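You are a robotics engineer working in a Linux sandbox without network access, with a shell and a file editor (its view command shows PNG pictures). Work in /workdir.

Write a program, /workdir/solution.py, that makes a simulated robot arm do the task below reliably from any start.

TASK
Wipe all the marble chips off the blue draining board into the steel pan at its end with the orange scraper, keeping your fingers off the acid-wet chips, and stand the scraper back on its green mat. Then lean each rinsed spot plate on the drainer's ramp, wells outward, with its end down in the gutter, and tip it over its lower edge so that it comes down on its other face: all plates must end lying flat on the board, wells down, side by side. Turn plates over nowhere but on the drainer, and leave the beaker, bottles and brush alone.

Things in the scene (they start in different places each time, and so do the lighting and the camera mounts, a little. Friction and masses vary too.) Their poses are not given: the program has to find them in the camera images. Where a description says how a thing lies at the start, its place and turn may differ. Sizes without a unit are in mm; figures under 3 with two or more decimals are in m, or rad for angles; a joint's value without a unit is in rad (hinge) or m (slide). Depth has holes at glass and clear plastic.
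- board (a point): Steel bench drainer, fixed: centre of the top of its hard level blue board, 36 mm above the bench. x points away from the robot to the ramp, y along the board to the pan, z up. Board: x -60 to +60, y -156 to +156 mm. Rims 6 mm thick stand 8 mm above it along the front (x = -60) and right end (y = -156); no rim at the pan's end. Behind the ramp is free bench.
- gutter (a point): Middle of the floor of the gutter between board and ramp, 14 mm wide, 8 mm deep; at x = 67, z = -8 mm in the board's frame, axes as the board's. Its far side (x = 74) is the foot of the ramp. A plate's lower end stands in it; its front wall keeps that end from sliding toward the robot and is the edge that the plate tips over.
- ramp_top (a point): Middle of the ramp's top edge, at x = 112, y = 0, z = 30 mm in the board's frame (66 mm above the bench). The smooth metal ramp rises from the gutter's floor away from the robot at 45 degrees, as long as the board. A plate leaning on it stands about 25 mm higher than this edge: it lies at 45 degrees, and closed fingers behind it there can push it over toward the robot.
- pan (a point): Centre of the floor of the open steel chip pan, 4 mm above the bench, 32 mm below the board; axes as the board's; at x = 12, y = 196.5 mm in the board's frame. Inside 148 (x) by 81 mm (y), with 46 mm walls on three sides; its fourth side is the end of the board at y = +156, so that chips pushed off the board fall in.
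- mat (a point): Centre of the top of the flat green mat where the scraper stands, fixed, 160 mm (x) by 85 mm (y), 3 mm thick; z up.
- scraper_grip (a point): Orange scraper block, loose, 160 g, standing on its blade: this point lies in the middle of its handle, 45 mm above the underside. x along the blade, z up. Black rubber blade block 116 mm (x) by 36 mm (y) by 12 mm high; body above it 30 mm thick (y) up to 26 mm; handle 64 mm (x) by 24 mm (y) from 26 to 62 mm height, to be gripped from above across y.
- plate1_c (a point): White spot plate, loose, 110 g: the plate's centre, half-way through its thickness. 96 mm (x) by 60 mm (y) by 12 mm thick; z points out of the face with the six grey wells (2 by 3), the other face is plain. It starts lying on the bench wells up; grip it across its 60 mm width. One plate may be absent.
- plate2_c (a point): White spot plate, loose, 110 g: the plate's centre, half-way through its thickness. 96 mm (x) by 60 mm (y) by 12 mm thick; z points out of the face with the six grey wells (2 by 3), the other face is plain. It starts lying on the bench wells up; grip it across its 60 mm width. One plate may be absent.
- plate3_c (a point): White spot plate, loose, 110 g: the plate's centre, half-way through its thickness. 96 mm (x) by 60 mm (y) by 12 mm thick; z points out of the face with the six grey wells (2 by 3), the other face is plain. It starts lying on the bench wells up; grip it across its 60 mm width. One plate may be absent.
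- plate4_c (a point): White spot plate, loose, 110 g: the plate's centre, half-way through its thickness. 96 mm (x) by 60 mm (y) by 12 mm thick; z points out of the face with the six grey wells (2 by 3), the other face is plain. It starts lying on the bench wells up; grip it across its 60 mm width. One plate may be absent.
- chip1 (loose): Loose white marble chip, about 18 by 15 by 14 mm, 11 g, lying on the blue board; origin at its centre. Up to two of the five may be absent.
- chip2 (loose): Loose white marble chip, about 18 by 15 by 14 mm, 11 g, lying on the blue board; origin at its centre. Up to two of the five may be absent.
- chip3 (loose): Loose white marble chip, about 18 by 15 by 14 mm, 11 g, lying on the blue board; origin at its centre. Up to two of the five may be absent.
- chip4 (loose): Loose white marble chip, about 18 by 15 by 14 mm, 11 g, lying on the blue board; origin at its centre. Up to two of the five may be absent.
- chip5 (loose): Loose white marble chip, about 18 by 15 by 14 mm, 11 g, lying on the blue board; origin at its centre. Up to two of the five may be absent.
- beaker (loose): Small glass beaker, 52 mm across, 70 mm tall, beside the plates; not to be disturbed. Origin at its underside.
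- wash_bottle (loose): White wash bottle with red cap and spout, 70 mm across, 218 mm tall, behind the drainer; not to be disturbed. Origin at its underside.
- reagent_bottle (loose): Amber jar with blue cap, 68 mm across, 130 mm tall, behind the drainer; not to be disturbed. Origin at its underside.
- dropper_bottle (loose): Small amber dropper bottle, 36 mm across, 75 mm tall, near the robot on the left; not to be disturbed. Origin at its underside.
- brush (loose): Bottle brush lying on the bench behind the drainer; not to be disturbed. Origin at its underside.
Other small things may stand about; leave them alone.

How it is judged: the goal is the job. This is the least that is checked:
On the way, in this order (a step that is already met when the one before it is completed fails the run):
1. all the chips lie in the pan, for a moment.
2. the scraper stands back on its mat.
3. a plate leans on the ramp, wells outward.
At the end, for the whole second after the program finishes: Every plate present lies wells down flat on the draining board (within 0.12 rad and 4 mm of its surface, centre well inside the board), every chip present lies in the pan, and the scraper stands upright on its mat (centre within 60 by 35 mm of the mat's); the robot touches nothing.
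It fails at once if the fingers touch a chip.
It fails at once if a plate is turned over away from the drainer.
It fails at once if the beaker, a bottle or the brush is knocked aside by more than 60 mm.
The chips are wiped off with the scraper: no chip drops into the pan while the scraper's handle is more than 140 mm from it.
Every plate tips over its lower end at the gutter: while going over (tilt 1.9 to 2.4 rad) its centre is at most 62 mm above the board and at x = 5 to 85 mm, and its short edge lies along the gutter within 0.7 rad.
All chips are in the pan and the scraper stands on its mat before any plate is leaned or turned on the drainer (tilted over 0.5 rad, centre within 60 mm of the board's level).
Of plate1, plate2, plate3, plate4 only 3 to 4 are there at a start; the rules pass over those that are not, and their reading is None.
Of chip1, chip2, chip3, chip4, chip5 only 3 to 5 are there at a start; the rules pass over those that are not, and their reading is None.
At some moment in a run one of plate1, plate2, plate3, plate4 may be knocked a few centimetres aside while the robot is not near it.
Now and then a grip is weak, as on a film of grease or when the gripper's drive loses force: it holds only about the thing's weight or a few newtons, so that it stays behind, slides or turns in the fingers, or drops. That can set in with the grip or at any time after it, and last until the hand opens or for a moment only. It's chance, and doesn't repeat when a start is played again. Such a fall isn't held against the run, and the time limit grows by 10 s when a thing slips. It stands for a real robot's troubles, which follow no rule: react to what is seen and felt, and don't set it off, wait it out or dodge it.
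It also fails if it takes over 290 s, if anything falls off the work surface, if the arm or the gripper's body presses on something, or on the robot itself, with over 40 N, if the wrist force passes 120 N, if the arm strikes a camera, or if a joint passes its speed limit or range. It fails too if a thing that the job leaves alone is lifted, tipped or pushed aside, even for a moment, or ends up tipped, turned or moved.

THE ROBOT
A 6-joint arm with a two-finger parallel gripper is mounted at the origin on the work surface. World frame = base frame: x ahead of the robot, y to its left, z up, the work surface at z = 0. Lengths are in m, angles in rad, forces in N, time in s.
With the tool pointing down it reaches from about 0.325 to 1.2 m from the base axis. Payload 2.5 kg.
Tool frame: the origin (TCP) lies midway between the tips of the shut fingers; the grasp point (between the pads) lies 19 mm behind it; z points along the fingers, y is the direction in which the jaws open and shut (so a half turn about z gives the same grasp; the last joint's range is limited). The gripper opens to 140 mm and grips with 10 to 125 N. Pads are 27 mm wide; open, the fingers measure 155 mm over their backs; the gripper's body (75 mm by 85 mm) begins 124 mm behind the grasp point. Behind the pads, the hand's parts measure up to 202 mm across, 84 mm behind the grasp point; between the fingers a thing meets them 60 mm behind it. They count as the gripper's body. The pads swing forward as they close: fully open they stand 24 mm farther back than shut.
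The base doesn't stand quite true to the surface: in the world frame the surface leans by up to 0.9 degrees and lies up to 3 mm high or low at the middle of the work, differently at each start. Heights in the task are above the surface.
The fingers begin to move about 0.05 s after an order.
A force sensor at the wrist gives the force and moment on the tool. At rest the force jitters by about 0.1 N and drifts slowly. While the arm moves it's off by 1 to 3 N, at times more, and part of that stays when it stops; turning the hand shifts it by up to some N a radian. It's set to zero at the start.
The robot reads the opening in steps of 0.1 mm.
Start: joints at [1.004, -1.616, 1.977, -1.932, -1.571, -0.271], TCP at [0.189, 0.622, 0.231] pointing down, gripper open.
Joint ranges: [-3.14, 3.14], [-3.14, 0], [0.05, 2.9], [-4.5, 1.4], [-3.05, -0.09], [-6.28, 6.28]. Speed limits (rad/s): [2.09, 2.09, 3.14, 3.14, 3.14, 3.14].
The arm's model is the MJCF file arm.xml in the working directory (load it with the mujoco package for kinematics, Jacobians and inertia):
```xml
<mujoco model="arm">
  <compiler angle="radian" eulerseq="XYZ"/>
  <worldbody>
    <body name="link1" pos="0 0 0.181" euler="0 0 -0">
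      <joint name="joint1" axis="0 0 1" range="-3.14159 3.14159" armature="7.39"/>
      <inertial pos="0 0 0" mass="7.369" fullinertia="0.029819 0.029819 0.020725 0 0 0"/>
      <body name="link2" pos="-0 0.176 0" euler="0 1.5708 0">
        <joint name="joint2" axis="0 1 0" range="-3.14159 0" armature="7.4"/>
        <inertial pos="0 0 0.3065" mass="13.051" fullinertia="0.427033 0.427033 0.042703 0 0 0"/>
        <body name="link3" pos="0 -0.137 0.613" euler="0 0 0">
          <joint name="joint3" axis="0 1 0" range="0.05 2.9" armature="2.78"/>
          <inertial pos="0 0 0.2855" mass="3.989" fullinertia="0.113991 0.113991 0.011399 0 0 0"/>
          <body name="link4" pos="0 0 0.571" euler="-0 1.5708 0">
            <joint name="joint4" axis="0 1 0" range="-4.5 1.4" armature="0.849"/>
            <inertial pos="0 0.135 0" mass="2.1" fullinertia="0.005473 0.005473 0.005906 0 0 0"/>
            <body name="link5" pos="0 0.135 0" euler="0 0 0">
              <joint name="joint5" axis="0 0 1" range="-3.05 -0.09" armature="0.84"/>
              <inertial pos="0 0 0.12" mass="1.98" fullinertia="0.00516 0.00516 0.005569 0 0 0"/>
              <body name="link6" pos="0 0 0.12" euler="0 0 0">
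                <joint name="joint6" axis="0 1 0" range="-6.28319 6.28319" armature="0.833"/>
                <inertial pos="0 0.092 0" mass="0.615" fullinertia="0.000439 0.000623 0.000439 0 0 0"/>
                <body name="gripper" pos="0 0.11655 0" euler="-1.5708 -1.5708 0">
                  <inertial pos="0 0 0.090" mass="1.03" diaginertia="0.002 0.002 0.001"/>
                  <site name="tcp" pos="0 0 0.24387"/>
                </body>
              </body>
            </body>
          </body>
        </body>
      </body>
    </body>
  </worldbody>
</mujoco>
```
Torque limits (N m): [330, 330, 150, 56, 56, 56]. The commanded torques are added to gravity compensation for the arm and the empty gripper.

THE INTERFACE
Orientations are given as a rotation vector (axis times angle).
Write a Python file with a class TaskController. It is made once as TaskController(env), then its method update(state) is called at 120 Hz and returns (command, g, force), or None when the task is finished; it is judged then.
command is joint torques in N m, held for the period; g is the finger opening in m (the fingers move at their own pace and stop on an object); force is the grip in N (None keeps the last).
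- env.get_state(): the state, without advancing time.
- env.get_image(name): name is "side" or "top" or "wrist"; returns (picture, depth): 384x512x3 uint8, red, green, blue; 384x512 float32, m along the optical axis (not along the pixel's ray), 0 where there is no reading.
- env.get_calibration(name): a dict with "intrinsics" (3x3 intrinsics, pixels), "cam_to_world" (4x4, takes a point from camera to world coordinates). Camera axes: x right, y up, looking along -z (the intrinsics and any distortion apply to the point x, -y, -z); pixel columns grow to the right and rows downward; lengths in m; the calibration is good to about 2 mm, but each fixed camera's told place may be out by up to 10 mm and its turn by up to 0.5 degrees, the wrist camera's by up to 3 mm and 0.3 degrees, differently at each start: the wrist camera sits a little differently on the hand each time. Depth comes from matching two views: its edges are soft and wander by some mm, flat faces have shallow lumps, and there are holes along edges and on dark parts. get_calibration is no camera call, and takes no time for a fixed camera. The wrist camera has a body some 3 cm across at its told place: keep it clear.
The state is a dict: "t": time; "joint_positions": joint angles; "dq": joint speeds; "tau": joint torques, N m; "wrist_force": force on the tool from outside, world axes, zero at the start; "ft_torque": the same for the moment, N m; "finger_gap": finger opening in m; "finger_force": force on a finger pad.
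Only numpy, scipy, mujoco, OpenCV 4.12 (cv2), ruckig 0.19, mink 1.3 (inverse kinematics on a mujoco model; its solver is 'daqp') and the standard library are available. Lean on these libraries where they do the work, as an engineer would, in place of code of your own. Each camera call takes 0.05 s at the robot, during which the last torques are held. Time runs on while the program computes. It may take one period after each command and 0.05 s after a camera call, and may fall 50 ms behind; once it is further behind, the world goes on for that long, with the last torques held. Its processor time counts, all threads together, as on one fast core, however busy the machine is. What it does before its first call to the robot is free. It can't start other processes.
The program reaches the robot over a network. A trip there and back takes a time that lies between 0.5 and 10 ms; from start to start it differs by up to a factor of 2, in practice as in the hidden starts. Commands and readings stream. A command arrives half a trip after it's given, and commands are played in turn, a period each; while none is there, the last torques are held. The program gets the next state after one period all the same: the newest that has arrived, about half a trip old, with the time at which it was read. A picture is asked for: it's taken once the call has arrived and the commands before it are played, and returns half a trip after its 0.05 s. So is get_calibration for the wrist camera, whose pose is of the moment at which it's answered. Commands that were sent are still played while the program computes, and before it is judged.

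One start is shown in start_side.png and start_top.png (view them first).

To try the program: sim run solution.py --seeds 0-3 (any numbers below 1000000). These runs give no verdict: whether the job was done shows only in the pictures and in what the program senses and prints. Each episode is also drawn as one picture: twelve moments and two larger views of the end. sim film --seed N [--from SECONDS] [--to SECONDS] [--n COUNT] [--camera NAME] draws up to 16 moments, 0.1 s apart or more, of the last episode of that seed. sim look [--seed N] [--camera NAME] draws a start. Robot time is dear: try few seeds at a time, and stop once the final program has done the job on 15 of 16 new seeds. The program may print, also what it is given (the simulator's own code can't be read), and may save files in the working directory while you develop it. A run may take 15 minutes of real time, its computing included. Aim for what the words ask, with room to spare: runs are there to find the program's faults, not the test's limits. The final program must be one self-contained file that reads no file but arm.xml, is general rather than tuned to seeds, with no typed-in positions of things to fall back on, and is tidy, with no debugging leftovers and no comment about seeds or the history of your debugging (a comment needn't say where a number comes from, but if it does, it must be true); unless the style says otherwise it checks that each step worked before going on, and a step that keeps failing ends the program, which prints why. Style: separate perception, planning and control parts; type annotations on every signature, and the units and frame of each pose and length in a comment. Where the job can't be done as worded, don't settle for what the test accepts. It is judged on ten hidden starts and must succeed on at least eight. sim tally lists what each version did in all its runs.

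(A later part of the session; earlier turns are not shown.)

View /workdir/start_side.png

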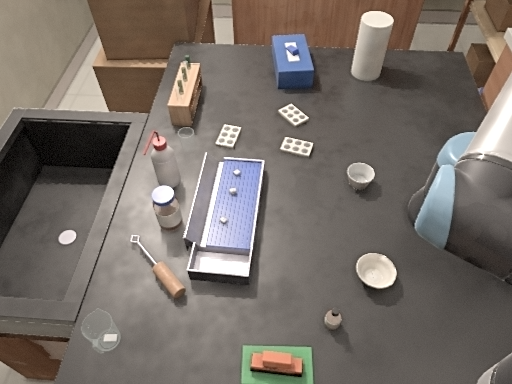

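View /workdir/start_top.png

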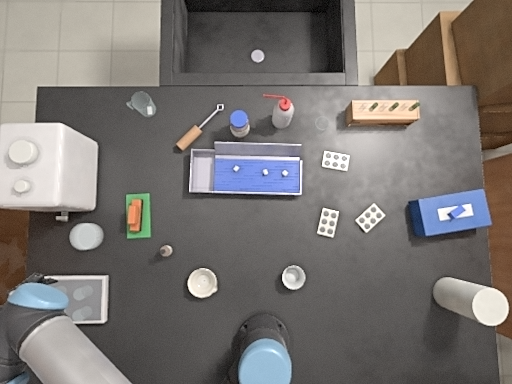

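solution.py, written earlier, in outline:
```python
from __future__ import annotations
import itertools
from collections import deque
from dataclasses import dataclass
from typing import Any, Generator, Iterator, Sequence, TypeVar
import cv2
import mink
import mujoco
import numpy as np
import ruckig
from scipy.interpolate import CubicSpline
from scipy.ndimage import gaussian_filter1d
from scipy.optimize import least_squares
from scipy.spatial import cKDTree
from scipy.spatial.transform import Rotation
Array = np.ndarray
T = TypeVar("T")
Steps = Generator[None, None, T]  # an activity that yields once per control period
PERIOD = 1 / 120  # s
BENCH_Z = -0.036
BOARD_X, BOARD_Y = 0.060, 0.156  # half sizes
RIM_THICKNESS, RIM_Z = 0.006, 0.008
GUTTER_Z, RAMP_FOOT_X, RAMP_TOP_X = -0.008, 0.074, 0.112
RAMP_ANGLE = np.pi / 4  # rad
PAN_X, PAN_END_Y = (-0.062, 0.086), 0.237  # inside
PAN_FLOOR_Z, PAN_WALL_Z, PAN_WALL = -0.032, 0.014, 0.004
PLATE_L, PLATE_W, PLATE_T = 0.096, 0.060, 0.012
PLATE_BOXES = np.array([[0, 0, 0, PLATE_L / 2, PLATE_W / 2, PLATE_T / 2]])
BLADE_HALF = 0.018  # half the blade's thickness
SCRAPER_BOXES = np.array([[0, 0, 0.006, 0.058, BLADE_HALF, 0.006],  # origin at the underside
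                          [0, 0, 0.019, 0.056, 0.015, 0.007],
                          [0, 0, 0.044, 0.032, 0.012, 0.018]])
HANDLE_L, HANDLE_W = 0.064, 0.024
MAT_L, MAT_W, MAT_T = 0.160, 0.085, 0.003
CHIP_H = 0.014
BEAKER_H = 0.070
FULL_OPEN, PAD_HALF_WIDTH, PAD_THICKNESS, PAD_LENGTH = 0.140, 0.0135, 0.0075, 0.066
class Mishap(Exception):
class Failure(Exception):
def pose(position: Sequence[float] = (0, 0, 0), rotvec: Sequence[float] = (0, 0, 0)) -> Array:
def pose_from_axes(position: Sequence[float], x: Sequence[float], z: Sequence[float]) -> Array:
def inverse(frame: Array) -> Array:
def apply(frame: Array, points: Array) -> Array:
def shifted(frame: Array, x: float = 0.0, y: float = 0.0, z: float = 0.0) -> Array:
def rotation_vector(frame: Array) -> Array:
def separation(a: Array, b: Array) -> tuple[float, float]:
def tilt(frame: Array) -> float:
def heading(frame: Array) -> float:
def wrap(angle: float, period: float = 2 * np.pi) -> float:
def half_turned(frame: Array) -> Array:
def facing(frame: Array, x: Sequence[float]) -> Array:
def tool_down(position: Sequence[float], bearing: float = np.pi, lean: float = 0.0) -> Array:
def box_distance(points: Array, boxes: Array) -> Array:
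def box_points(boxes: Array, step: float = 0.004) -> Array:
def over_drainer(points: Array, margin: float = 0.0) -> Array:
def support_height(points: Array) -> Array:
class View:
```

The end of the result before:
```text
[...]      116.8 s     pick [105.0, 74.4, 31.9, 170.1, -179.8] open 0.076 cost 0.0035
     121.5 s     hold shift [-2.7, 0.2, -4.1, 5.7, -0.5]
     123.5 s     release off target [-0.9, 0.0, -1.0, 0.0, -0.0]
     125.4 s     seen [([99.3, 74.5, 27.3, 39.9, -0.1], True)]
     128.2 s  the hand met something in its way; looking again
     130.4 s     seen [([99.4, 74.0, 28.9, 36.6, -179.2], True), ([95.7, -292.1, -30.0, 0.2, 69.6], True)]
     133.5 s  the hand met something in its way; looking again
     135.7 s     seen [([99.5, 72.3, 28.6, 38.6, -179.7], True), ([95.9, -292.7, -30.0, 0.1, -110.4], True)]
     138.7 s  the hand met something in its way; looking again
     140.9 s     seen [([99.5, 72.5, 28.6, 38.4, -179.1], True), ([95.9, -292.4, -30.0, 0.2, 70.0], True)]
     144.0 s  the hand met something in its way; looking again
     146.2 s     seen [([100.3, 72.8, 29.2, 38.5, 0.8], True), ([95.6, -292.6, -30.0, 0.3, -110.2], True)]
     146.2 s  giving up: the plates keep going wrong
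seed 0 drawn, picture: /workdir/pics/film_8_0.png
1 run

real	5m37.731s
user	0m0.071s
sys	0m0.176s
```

```bash
cd /workdir; cat > dev/sheet.py <<'E'
import sys,pickle,cv2,numpy as np
D=pickle.load(open(f'dev/r{sys.argv[1]}.pkl','rb'));a,b=float(sys.argv[2]),float(sys.argv[3])
I=[cv2.putText(v['rgb'][...,::-1].copy(),f"{v['t']:.1f}",(5,20),0,.7,(0,255,255),2) for v in D['V'] if a<=v['t']<=b][:16]
I+=[I[0]*0]*(-len(I)%4)
cv2.imwrite('m.png',np.vstack([np.hstack(I[k:k+4]) for k in range(0,len(I),4)]))
E
python dev/sheet.py 41804 0 90; cat > dev/f.py <<'E'
import sys,pickle; sys.path.insert(0,'.')
from solution import *
np.set_printoptions(precision=1,suppress=True,linewidth=200)
D=pickle.load(open(f'dev/r{sys.argv[1]}.pkl','rb'));a,b=float(sys.argv[2]),float(sys.argv[3]);A=Arm();A.frame=D['frame']
for r in D['L'][(D['L'][:,0]>a)&(D['L'][:,0]<b)][::int(sys.argv[4])]:
    A.q=r[1:7];m=A.tool();A.q=r[7:13];c=A.tool();print(f'{r[0]:.2f}',m[:3,3]*1e3,(m-c)[:3,3]*1e3,'F',r[13:16],round(r[16]*1e3,1),round(r[17],1))
E
python dev/f.py 41804 85.3 87 6; echo;  python dev/f.py 41804 80 82 8; echo; python dev/f.py 41804 10 11.8 8; sim film --seed 0 --from 84 --to 87.5 --n 8 --camera side
```

View /workdir/m.png

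```text
85.31 [161.8  74.3  53.9] [-0. -0. -0.] F [-4.  -3.2 -1. ] 0.0 0.0
85.36 [162.6  74.3  50.2] [ 0.  -0.1 -0. ] F [-4.1 -3.3 -0.5] 0.0 0.0
85.41 [163.4  74.3  46.9] [ 0. -0.  0.] F [-3.8 -2.4 -0.4] 0.0 0.0
85.46 [164.   74.3  44.1] [ 0. -0.  0.] F [-3.3 -2.7 -1.3] 0.0 0.0
85.51 [164.5  74.3  42. ] [ 0.  -0.   0.1] F [-3.2 -3.4 -1.1] 0.0 0.0
85.56 [164.8  74.3  40.4] [ 0. -0.  0.] F [-3.2 -3.4 -1.2] 0.0 0.0
85.61 [165.1  74.3  39.3] [ 0.  -0.   0.1] F [-3.3 -2.6  0. ] 0.0 0.0
85.66 [165.2  74.3  38.8] [0. 0. 0.] F [-3.4 -3.  -0.8] 0.0 0.0
85.71 [165.2  74.3  38.7] [0.  0.  0.1] F [-3.3 -2.7 -0.3] 0.0 0.0
85.76 [165.2  74.3  38.7] [ 0.  -0.   0.1] F [-3.6 -2.9 -0.2] 0.0 0.0
85.81 [165.2  74.3  38.6] [ 0. -0.  0.] F [-3.6 -3.1 -0.5] 0.0 0.0
85.86 [165.1  74.3  38.6] [-0. -0. -0.] F [-3.5 -2.9 -0.9] 0.0 0.0
85.91 [164.9  74.3  38.9] [-0. -0. -0.] F [-2.9 -2.5 -0.9] 0.0 0.0
85.96 [164.5  74.3  39.4] [-0. -0. -0.] F [-3.  -3.1 -1. ] 0.0 0.0
86.01 [163.7  74.3  40.4] [-0. -0. -0.] F [-2.7 -3.  -0.3] 0.0 0.0
86.06 [162.6  74.3  41.7] [-0. -0. -0.] F [-2.4 -2.9 -1.3] 0.0 0.0
86.11 [161.2  74.3  43.5] [-0.  0. -0.] F [-3.6 -2.  -2.6] 0.0 0.0
86.16 [159.4  74.3  45.6] [-0.  0.  0.] F [-2.6 -2.3 -1.6] 0.0 0.0
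86.21 [157.2  74.3  48. ] [-0.  0.  0.] F [-2.8 -2.5 -0.9] 0.0 0.0
86.26 [154.7  74.3  50.4] [-0.  0.  0.] F [-2.8 -2.7 -1.2] 0.0 0.1
86.31 [152.6  74.4  53. ] [0.4 0.  0.3] F [-0.5 -3.4  0.2] 0.0 1.3
86.36 [150.5  74.4  55.7] [0.9 0.  0.7] F [ 0.5 -2.5  2.2] 0.0 1.5
86.41 [148.3  74.4  58.3] [1.4 0.1 1.1] F [ 0.7 -2.2  2.7] 0.0 2.0
86.46 [146.   74.4  60.8] [1.9 0.1 1.5] F [ 1.1 -3.3  3.6] 0.0 2.7
86.51 [143.6  74.4  63.2] [2.3 0.1 1.9] F [ 3.1 -3.8  5.2] 0.0 3.3
86.56 [141.1  74.4  65.5] [2.8 0.1 2.3] F [ 3.8 -3.4  6. ] 0.0 4.0
86.61 [138.6  74.5  67.7] [3.3 0.1 2.7] F [ 5.3 -4.   8.3] 0.0 4.8
86.66 [136.   74.5  69.8] [3.7 0.2 3.1] F [ 5.4 -4.3  9.9] 0.0 5.6
86.71 [133.4  74.5  71.8] [4.2 0.2 3.5] F [ 7.3 -4.5 11.5] -0.0 6.5
86.76 [130.7  74.6  73.7] [4.6 0.3 3.9] F [ 7.8 -4.  13.8] -0.0 7.3
86.81 [129.6  74.6  75.1] [-0.7  0.   1.1] F [ 0.3 -3.9  7. ] -0.0 3.2
86.86 [129.8  74.6  74.8] [-0.5 -0.   0.8] F [ 2.1 -3.5  7.9] -0.0 4.0
86.91 [130.3  74.6  74.5] [ 0.  -0.   0.4] F [ 2.5 -3.4  7. ] -0.0 3.7
86.96 [130.4  74.6  74.5] [ 0.2 -0.  -0.1] F [ 1.8 -3.5  5.5] -0.0 3.2

80.01 [98.2 75.  59.4] [0.1 0.  0.1] F [-3.3 -2.9 -2.3] 56.8 50.2
80.08 [98.2 75.  59.2] [-0.  0. -0.] F [-3.3 -3.  -1.8] 56.8 50.2
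80.14 [98.1 75.  58.7] [-0.  0. -0.] F [-3.3 -3.2 -1.5] 56.8 50.2
80.21 [98.2 75.  57.5] [-0.  0. -0.] F [-3.5 -2.8 -1.3] 56.8 50.2
80.28 [98.2 75.  55.6] [-0.  0. -0.] F [-2.8 -2.5 -1.4] 56.8 50.2
80.34 [98.2 75.  52.8] [0. 0. 0.] F [-3.7 -2.8 -1.6] 56.8 50.2
80.41 [98.2 75.  49.3] [0. 0. 0.] F [-2.7 -2.9 -1. ] 56.8 50.2
80.47 [98.2 75.  45.3] [0. 0. 0.] F [-3.  -3.6 -1.6] 56.8 50.2
80.54 [98.2 75.  41.4] [-0. -0. -0.] F [-3.  -3.2 -2.5] 56.8 50.2
80.61 [98.2 75.  37.7] [-0. -0. -0.] F [-3.7 -2.3 -1.9] 56.8 50.2
80.67 [98.1 75.  34.7] [-0. -0. -0.] F [-3.1 -2.7 -2. ] 56.8 50.2
80.74 [98.2 75.  32.5] [-0. -0. -0.] F [-2.8 -3.1 -1.8] 56.8 50.2
80.81 [98.1 75.  31.1] [-0. -0. -0.] F [-3.1 -2.8 -2.1] 56.8 50.2
80.88 [98.2 75.  30.5] [-0.  0.  0.] F [-3.4 -2.6 -1.9] 56.8 50.2
80.94 [98.2 75.  30.4] [0. 0. 0.] F [-3.3 -2.7 -2.2] 56.8 50.2
81.01 [98.2 75.  30.4] [0. 0. 0.] F [-3.5 -2.9 -2. ] 56.8 50.2
81.08 [98.2 75.  30.3] [-0. -0. -0.] F [-3.6 -2.8 -1.8] 56.8 50.2
81.14 [98.2 75.  30.3] [-0. -0.  0.] F [-3.4 -3.  -2.2] 56.8 50.2
81.21 [98.2 75.  30.3] [-0. -0.  0.] F [-3.1 -2.7 -1.9] 56.8 50.2
81.28 [98.2 75.  30.1] [ 0. -0. -0.] F [-3.5 -2.6 -2. ] 56.8 50.2
81.34 [98.2 75.  29.8] [ 0.  0. -0.] F [-3.4 -3.  -1.9] 56.8 50.2
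81.41 [98.2 75.  29.3] [-0.   0.  -0.1] F [-3.4 -2.6 -2.2] 56.8 50.2
81.47 [98.2 75.  28.7] [-0.  0. -0.] F [-3.6 -3.  -1.7] 56.8 50.2
81.54 [98.2 75.  28. ] [-0.  0. -0.] F [-3.4 -3.  -1.9] 56.8 50.2
81.61 [98.2 75.  27.2] [-0. -0. -0.] F [-3.6 -2.8 -1.9] 56.8 50.2
81.67 [98.2 75.  26.4] [ 0. -0.  0.] F [-3.8 -2.9 -1.3] 56.8 50.2
81.74 [98.2 75.  25.6] [ 0. -0.  0.] F [-3.5 -2.7 -1.6] 56.8 50.2
81.81 [98.2 75.  24.9] [0. 0. 0.] F [-3.1 -2.7 -1.8] 56.8 50.2
81.88 [98.2 75.  24.1] [0. 0. 0.] F [-3.  -2.8 -2.2] 56.8 50.2
81.94 [98.4 75.  23.8] [0.1 0.  0. ] F [-10.2  -2.7   4.5] 56.8 50.9

10.01 [-115.  150.  -25.] [ 0. -0.  0.] F [-3.6 -2.9  0.3] 0.0 0.0
10.07 [-115.   150.   -25.1] [-0. -0. -0.] F [-3.8 -2.8  0.5] 0.0 0.0
10.14 [-115.   150.   -25.1] [-0. -0. -0.] F [-3.8 -2.8  0.3] 0.0 0.0
10.21 [-115.   150.   -25.1] [-0. -0. -0.] F [-3.6 -2.8 -0.1] 0.0 0.0
10.28 [-115.   150.   -25.1] [-0. -0. -0.] F [-3.6 -3.   0.3] 0.0 0.0
10.34 [-115.   150.   -25.2] [ 0.  0. -0.] F [-3.4 -3.1  0.2] 0.0 0.0
10.41 [-115.   150.   -25.3] [ 0.  0. -0.] F [-3.9 -2.8  0.3] 0.0 0.0
10.47 [-115.   150.   -25.6] [ 0.  0. -0.] F [-3.4 -3.   0.4] 0.0 0.0
10.54 [-115.  150.  -26.] [ 0.  0. -0.] F [-3.1 -2.9  0.3] 0.0 0.0
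10.61 [-115.   150.   -26.5] [-0.  0. -0.] F [-3.6 -3.2  0.1] 0.0 0.0
10.68 [-115.  150.  -27.] [-0. -0. -0.] F [-3.4 -3.   0.7] 0.0 0.0
10.74 [-115.   150.   -27.5] [-0. -0. -0.] F [-3.4 -3.3  0.4] 0.0 0.0
10.81 [-115.  150.  -28.] [0. 0. 0.] F [-3.8 -3.2  0.4] 0.0 0.0
10.88 [-115.   150.   -28.6] [0. 0. 0.] F [-3.4 -3.   0.4] 0.0 0.0
10.94 [-115.   150.   -29.1] [-0.  0.  0.] F [-3.2 -3.2  0. ] 0.0 0.0
11.01 [-115.   150.   -29.7] [-0. -0. -0.] F [-3.4 -2.9 -0. ] 0.0 0.0
11.07 [-115.   150.   -30.2] [ 0. -0. -0.] F [-3.6 -2.8 -0.2] 0.0 0.0
11.14 [-115.   150.   -30.7] [-0. -0. -0.] F [-4.1 -3.1  0.2] 0.0 0.0
11.21 [-115.   150.   -31.2] [0. 0. 0.] F [-3.7 -2.6 -0.3] 0.0 0.0
11.28 [-115.   150.   -31.7] [0. 0. 0.] F [-4.  -2.9  0.1] 0.0 0.0
11.34 [-115.   150.   -32.3] [0. 0. 0.] F [-3.6 -2.7 -0.1] 0.0 0.0
11.41 [-115.   150.   -32.9] [ 0. -0.  0.] F [-3.3 -3.5 -0.3] 0.0 0.0
11.47 [-115.   150.   -33.4] [ 0. -0.  0.] F [-3.4 -2.9 -0.6] 0.0 0.0
11.54 [-115.   150.   -33.9] [-0. -0. -0.] F [-3.6 -3.1 -0.5] 0.0 0.0
11.61 [-115.   150.   -34.5] [-0. -0. -0.] F [-3.9 -3.1  0. ] 0.0 0.0
11.68 [-115.  150.  -35.] [-0. -0. -0.] F [-3.7 -3.5  0.1] 0.0 0.0
11.74 [-115.   150.   -35.5] [0. 0. 0.] F [-3.3 -3.4  0.1] 0.0 0.0
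picture: /workdir/pics/part_0_0.png
```

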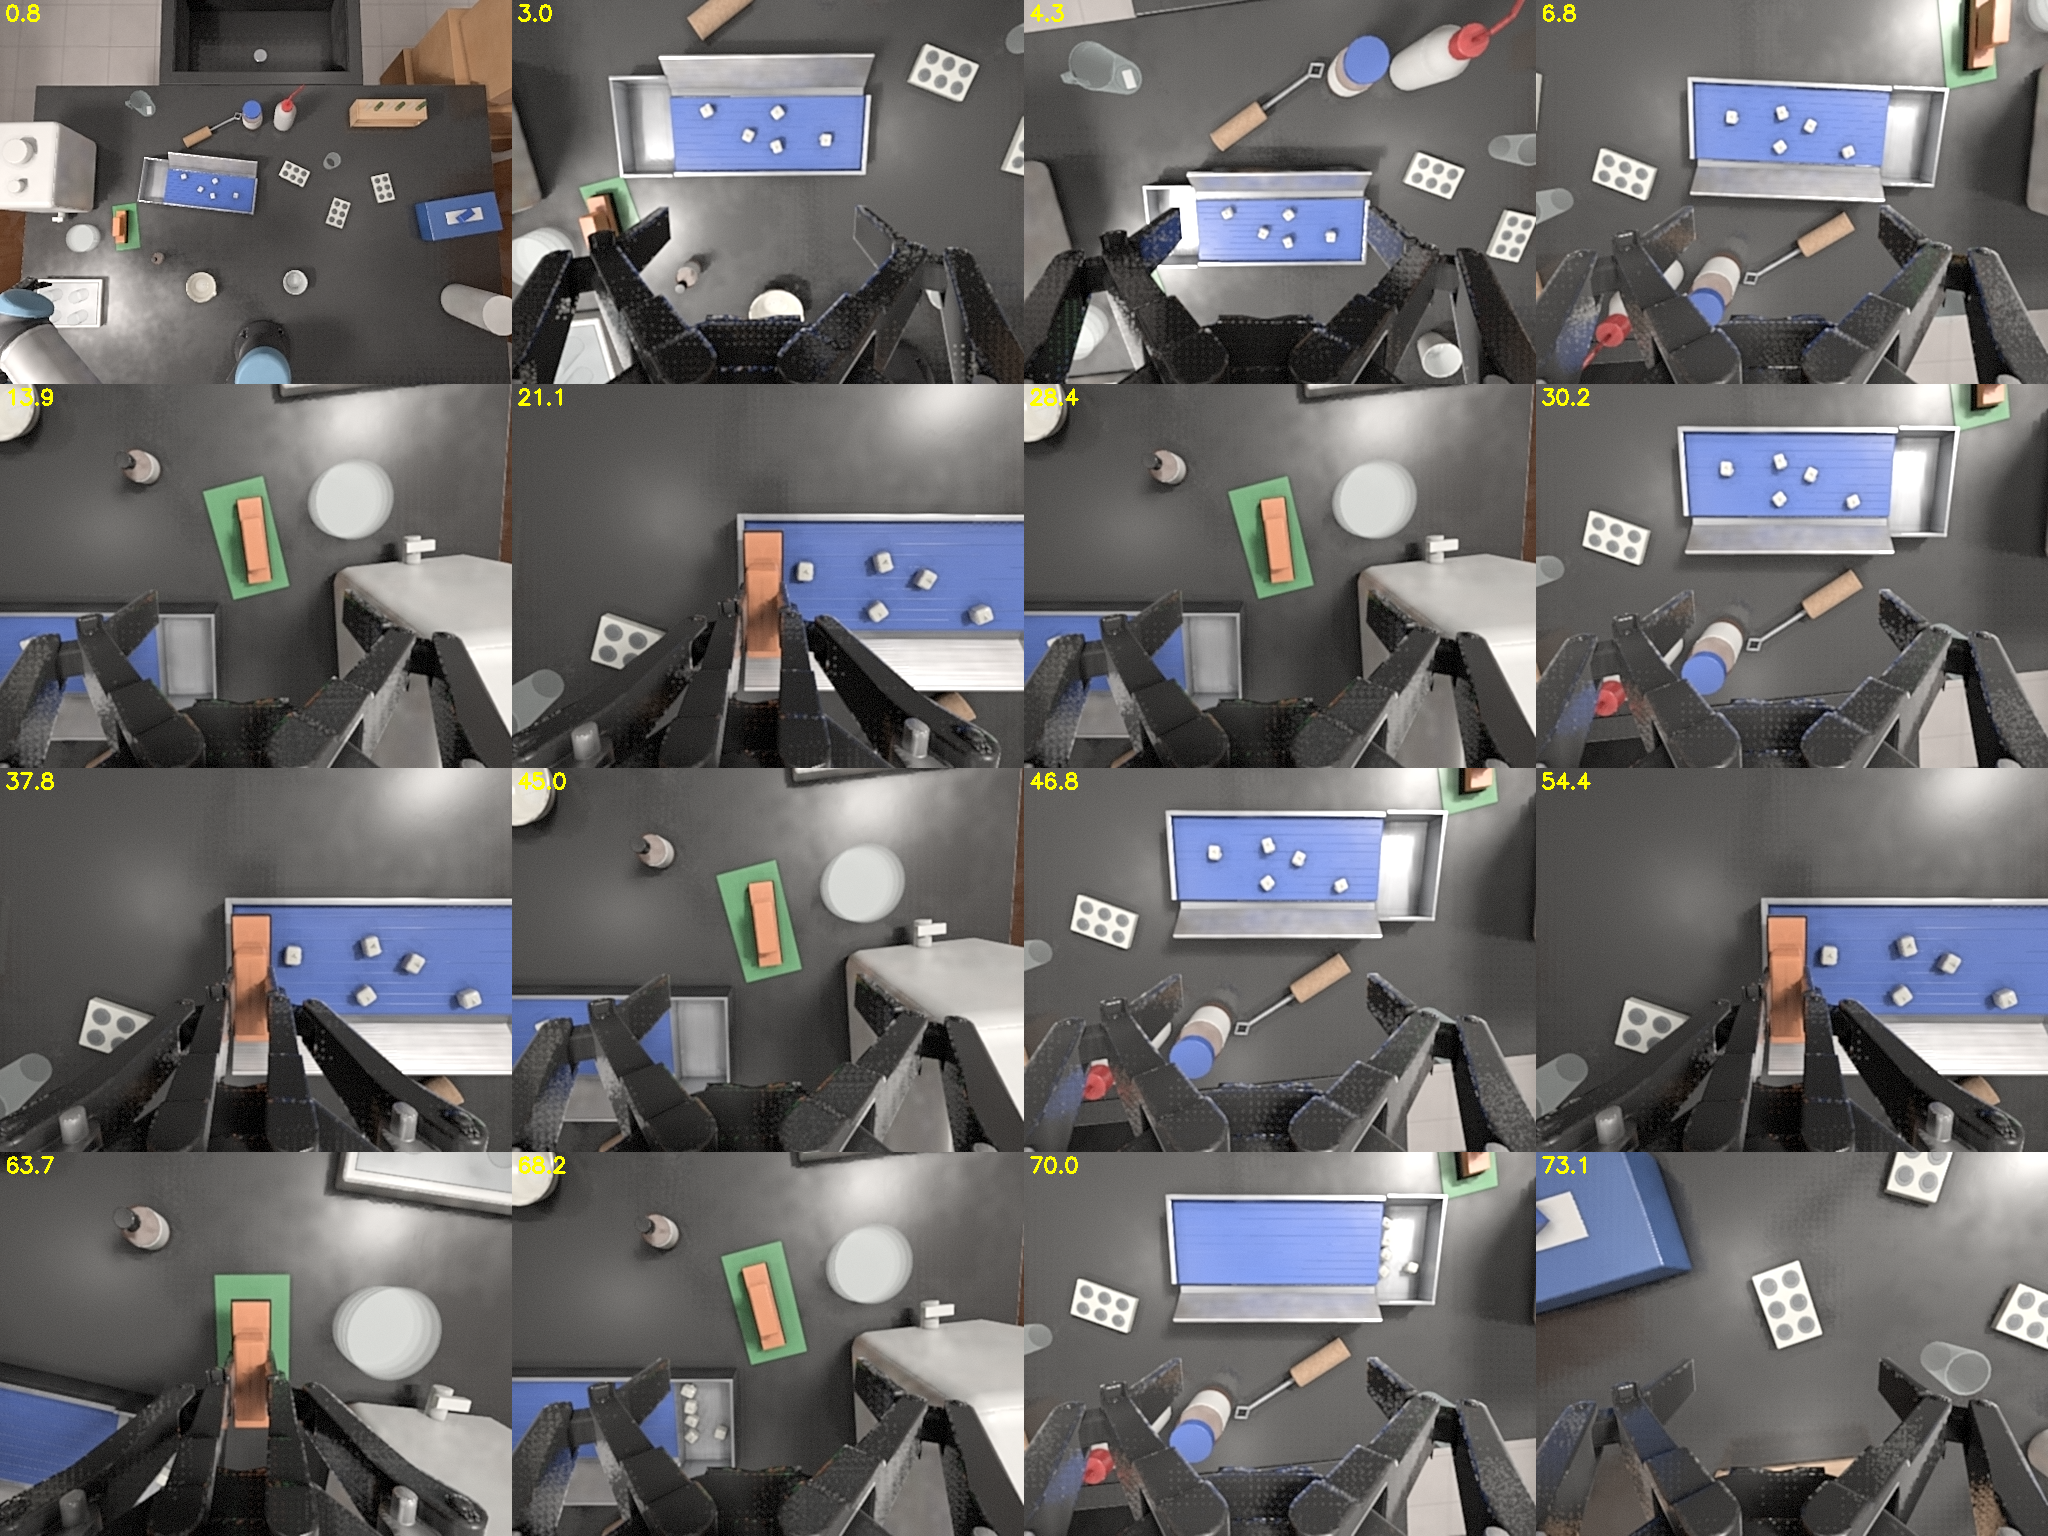

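```bash
cd /workdir; cat > dev/g.py <<'E'
import sys,pickle; sys.path.insert(0,'.')
from solution import *
np.set_printoptions(precision=1,suppress=True,linewidth=200)
D=pickle.load(open('dev/r41804.pkl','rb'));out=[]
for v in D['V']:
    if round(v['t']) in(14,21,28,38,54,64,68):
        V=View(v['rgb'],v['d'],v['K'],v['cam'],.12 if v['hand'] else .235)
        o=V.coloured((4,17),60,90)&V.smooth();P=V.points[o]
        F=v['tool']@inverse(tool_down((0,0,.031))) if v['hand'] else find_scraper(V)
        Q=apply(inverse(F),P)*1e3;Q=Q[(abs(Q)<100).all(1)];print(v['t'],F[:3,3]*1e3,np.median(V.hsv[o],0))
        for z in(26,62):
            q=Q[(abs(Q[:,2]-z)<2.5)&(abs(Q[:,1])<20)];print('  ',z,np.percentile(q[:,:2],[.5,99.5],axis=0).T.ravel(),np.median(q[:,2]))
        im=np.zeros((400,500,3),'u1')
        for x,y,z in Q: cv2.circle(im,(int(250+3*x),int(240-3*z)),0,(255,)*3);cv2.circle(im,(int(250+3*x),int(330-3*y)),0,(0,255,255))
        out.append(im)
out.append(im*0)
cv2.imwrite('m.png',np.vstack([np.hstack(out[:4]),np.hstack(out[4:8])]))
E
python dev/g.py; python dev/f.py 41804 54.5 60.5 12
```

View /workdir/m.png

```text
13.875 [-161.6  293.4  -33.8] [ 10. 115. 238.]
   26 [-53.   55.8 -11.8  15.8] 26.05120452170739
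   62 [-28.3  30.8  -7.9  12.5] 61.918758897999275
21.1333 [   2.  -135.    29.9] [ 10. 122. 198.]
   26 [-53.5  55.4 -14.3  13.8] 25.23373244872151
   62 [-29.3  30.4 -10.5   9.9] 60.91167838909597
28.3833 [-161.5  293.3  -33.8] [ 10.  115.  237.5]
   26 [-52.8  55.7 -13.8  13.2] 26.19407794284514
   62 [-28.5  29.6  -9.6  10. ] 61.82500889942221
37.7667 [   2.2 -135.1   30.1] [ 10. 122. 199.]
   26 [-53.7  54.8 -14.3  13.8] 25.172326629915908
   62 [-29.4  29.9 -10.7  10.5] 60.821593356611125
54.4 [   2.  -135.    29.9] [ 10. 122. 194.]
   26 [-51.9  56.6 -14.3  13. ] 25.591233042602052
   62 [-28.2  31.7 -10.9  10. ] 61.341308053562095
63.6667 [-161.4  283.8   30.5] [ 10. 121. 221.]
   26 [-51.9  56.8 -14.3  13.9] 25.764195362347696
   62 [-28.3  31.7 -10.3  10.6] 61.40021923273062
68.225 [-156.9  281.7  -33.8] [ 10. 116. 238.]
   26 [-55.9  52.8 -11.7  16.5] 25.9972520981292
   62 [-31.3  27.8  -7.1  13. ] 61.87042547406221
54.51 [   2.  -135.    60.9] [0. 0. 0.] F [-3.4 -2.7 -1.6] 21.9 58.5
54.61 [   1.9 -135.1   60.1] [ 0.  -0.1  0. ] F [-3.4 -2.7 -1.6] 21.9 58.5
54.71 [   1.5 -135.2   57.9] [ 0. -0. -0.] F [-4.1 -2.2 -1.9] 21.9 58.5
54.81 [   0.9 -135.4   54.2] [-0. -0. -0.] F [-3.6 -3.3 -1.6] 21.9 58.5
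54.91 [   0.2 -135.6   49.5] [-0.  0. -0.] F [-3.1 -3.6 -2.7] 21.9 58.5
55.01 [  -0.5 -135.9   44.6] [ 0. -0.  0.] F [-4.2 -3.2 -2.1] 21.9 58.5
55.11 [  -1.2 -136.2   40.3] [-0. -0. -0.] F [-3.3 -3.8 -2.1] 21.9 58.5
55.21 [  -1.7 -136.4   37.4] [ 0. -0.  0.] F [-3.1 -2.8 -2.5] 21.9 58.5
55.31 [  -1.9 -136.4   35.9] [-0.  0.  0.] F [-3.5 -2.9 -2.1] 21.9 58.5
55.41 [  -2.  -136.4   35.5] [-0.1  0.1 -0. ] F [-3.5 -2.8 -1.8] 21.9 58.5
55.51 [  -2.  -136.4   35.6] [-0.  0. -0.] F [-3.4 -2.9 -1.7] 21.9 58.5
55.61 [  -1.9 -136.4   35.6] [ 0. -0. -0.] F [-3.3 -2.5 -2.2] 21.9 58.5
55.71 [  -2.  -136.4   35.5] [-0. -0. -0.] F [-3.6 -3.1 -2.1] 21.9 58.5
55.81 [  -2.  -136.4   35.1] [-0.  0. -0.] F [-3.4 -2.6 -2.1] 21.9 58.5
55.91 [  -1.9 -136.5   34.4] [ 0. -0.  0.] F [-3.4 -2.7 -1.9] 21.9 58.5
56.01 [  -1.9 -136.4   33.3] [ 0. -0.  0.] F [-3.3 -3.  -1.7] 21.9 58.5
56.11 [  -1.9 -136.4   32.1] [0. 0. 0.] F [-3.5 -2.7 -2.3] 21.9 58.5
56.21 [  -1.9 -136.4   30.9] [ 0.  -0.   0.1] F [-3.6 -3.2 -2.1] 21.9 58.5
56.31 [  -1.8 -136.4   30.3] [0.1 0.  0.1] F [-3.3 -3.2 -1.1] 21.9 58.7
56.41 [  -1.8 -136.4   30.6] [-0. -0.  0.] F [-3.5 -3.1 -2. ] 21.9 58.6
56.51 [  -1.9 -136.4   31.2] [-0. -0. -0.] F [-3.4 -3.  -1.7] 21.9 58.6
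56.61 [  -1.8 -136.4   31.2] [-0. -0. -0.] F [-3.4 -2.8 -2. ] 21.9 58.6
56.71 [  -1.8 -136.    31.2] [-0. -0. -0.] F [-3.4 -3.3 -1.5] 21.9 58.6
56.81 [  -1.9 -133.8   31.2] [-0. -0. -0.] F [-3.7 -3.9 -1.8] 21.9 58.6
56.91 [  -1.8 -129.2   31.2] [ 0.  0. -0.] F [-2.7 -3.1 -1.3] 21.9 58.6
57.01 [  -1.8 -122.3   31.2] [0. 0. 0.] F [-5.4 -2.9 -1.7] 21.9 58.6
57.11 [  -1.8 -114.4   31.2] [ 0.  0. -0.] F [-4.2 -2.9 -2.3] 21.9 58.6
57.21 [  -1.8 -106.4   31.2] [-0. -0. -0.] F [-4.1 -3.6 -2.3] 21.9 58.6
57.31 [ -1.8 -98.5  31.2] [-0. -0. -0.] F [-3.3 -4.9 -1.3] 21.9 58.6
57.41 [ -1.8 -90.5  31.2] [ 0. -0. -0.] F [-3.6 -2.9 -1.7] 21.9 58.6
57.51 [ -1.8 -82.4  31.2] [0. 0. 0.] F [-2.6 -3.5 -1.9] 21.9 58.6
57.61 [ -1.8 -74.4  31.2] [-0.  0.  0.] F [-3.6 -3.3 -2.7] 21.9 58.6
57.71 [ -1.8 -66.4  31.2] [-0.  0.  0.] F [-5.1 -3.3 -2.7] 21.9 58.6
57.81 [ -1.9 -58.4  31.2] [-0.  0. -0.] F [-3.7 -3.4 -0.9] 21.9 58.6
57.91 [ -1.8 -50.4  31.2] [-0. -0. -0.] F [-3.5 -3.3 -2.4] 21.9 58.6
58.01 [ -1.8 -42.4  31.2] [-0. -0. -0.] F [-2.6 -1.9 -1.2] 21.9 58.6
58.11 [ -1.8 -34.5  31.2] [ 0. -0.  0.] F [-3.1 -3.  -1.7] 21.9 58.5
58.21 [ -1.8 -26.5  31.2] [-0. -0. -0.] F [-4.2 -3.2 -1.4] 21.9 58.5
58.31 [ -1.8 -18.5  31.2] [ 0. -0.  0.] F [-3.9 -2.9 -1.7] 21.9 58.5
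58.41 [ -1.8 -10.4  31.2] [0. 0. 0.] F [-3.5 -2.2 -0.8] 21.9 58.5
58.51 [-1.8 -2.4 31.2] [-0.  0. -0.] F [-4.7 -3.6 -1.7] 21.9 58.5
58.61 [-1.8  5.5 31.2] [ 0. -0.  0.] F [-4.2 -2.3 -1.2] 21.9 58.5
58.71 [-1.8 13.6 31.2] [-0.  0. -0.] F [-4.4 -2.3 -2.6] 21.9 58.5
58.81 [-1.8 21.6 31.2] [-0. -0. -0.] F [-3.7 -3.1 -0.9] 21.9 58.5
58.91 [-1.8 29.5 31.2] [ 0. -0. -0.] F [-2.2 -3.  -1.3] 21.9 58.5
59.01 [-1.8 37.6 31.2] [ 0. -0.  0.] F [-4.  -2.9 -0.9] 21.9 58.5
59.11 [-1.8 45.6 31.2] [0. 0. 0.] F [-3.8 -3.1 -1.7] 21.9 58.5
59.21 [-1.8 53.6 31.2] [-0. -0.  0.] F [-3.3 -2.4 -1.3] 21.9 58.5
59.31 [-1.8 61.6 31.2] [-0.  0. -0.] F [-3.  -2.7 -2.2] 21.9 58.5
59.41 [-1.9 69.6 31.2] [-0.  0. -0.] F [-3.4 -2.8 -1.2] 21.9 58.5
59.51 [-1.8 77.6 31.2] [0. 0. 0.] F [-4.6 -4.  -1.2] 21.9 58.5
59.61 [-1.8 85.5 31.2] [-0. -0. -0.] F [-3.9 -4.  -1.5] 21.9 58.5
59.71 [-1.8 93.5 31.2] [ 0. -0. -0.] F [-3.  -2.4 -1.7] 21.9 58.5
59.81 [ -1.8 101.5  31.2] [ 0. -0.  0.] F [-5.1 -3.2 -2.4] 21.9 58.5
59.91 [ -1.8 109.6  31.2] [0. 0. 0.] F [-2.9 -3.1 -2.2] 21.9 58.5
60.01 [ -1.8 117.6  31.2] [ 0.  0. -0.] F [-3.3 -2.4 -2. ] 21.9 58.5
60.11 [ -1.8 125.5  31.2] [-0.  0. -0.] F [-3.3 -3.4 -2.5] 21.9 59.2
60.21 [ -1.8 132.6  31.2] [-0.  0. -0.] F [-3.3 -1.5 -1.6] 21.9 59.2
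60.31 [ -1.8 137.6  31.2] [0.  0.1 0. ] F [-2.9 -2.3 -2.1] 21.9 59.4
60.41 [ -1.8 140.   31.3] [0.  0.  0.1] F [-3.8 -2.2 -1.7] 21.9 59.4
```

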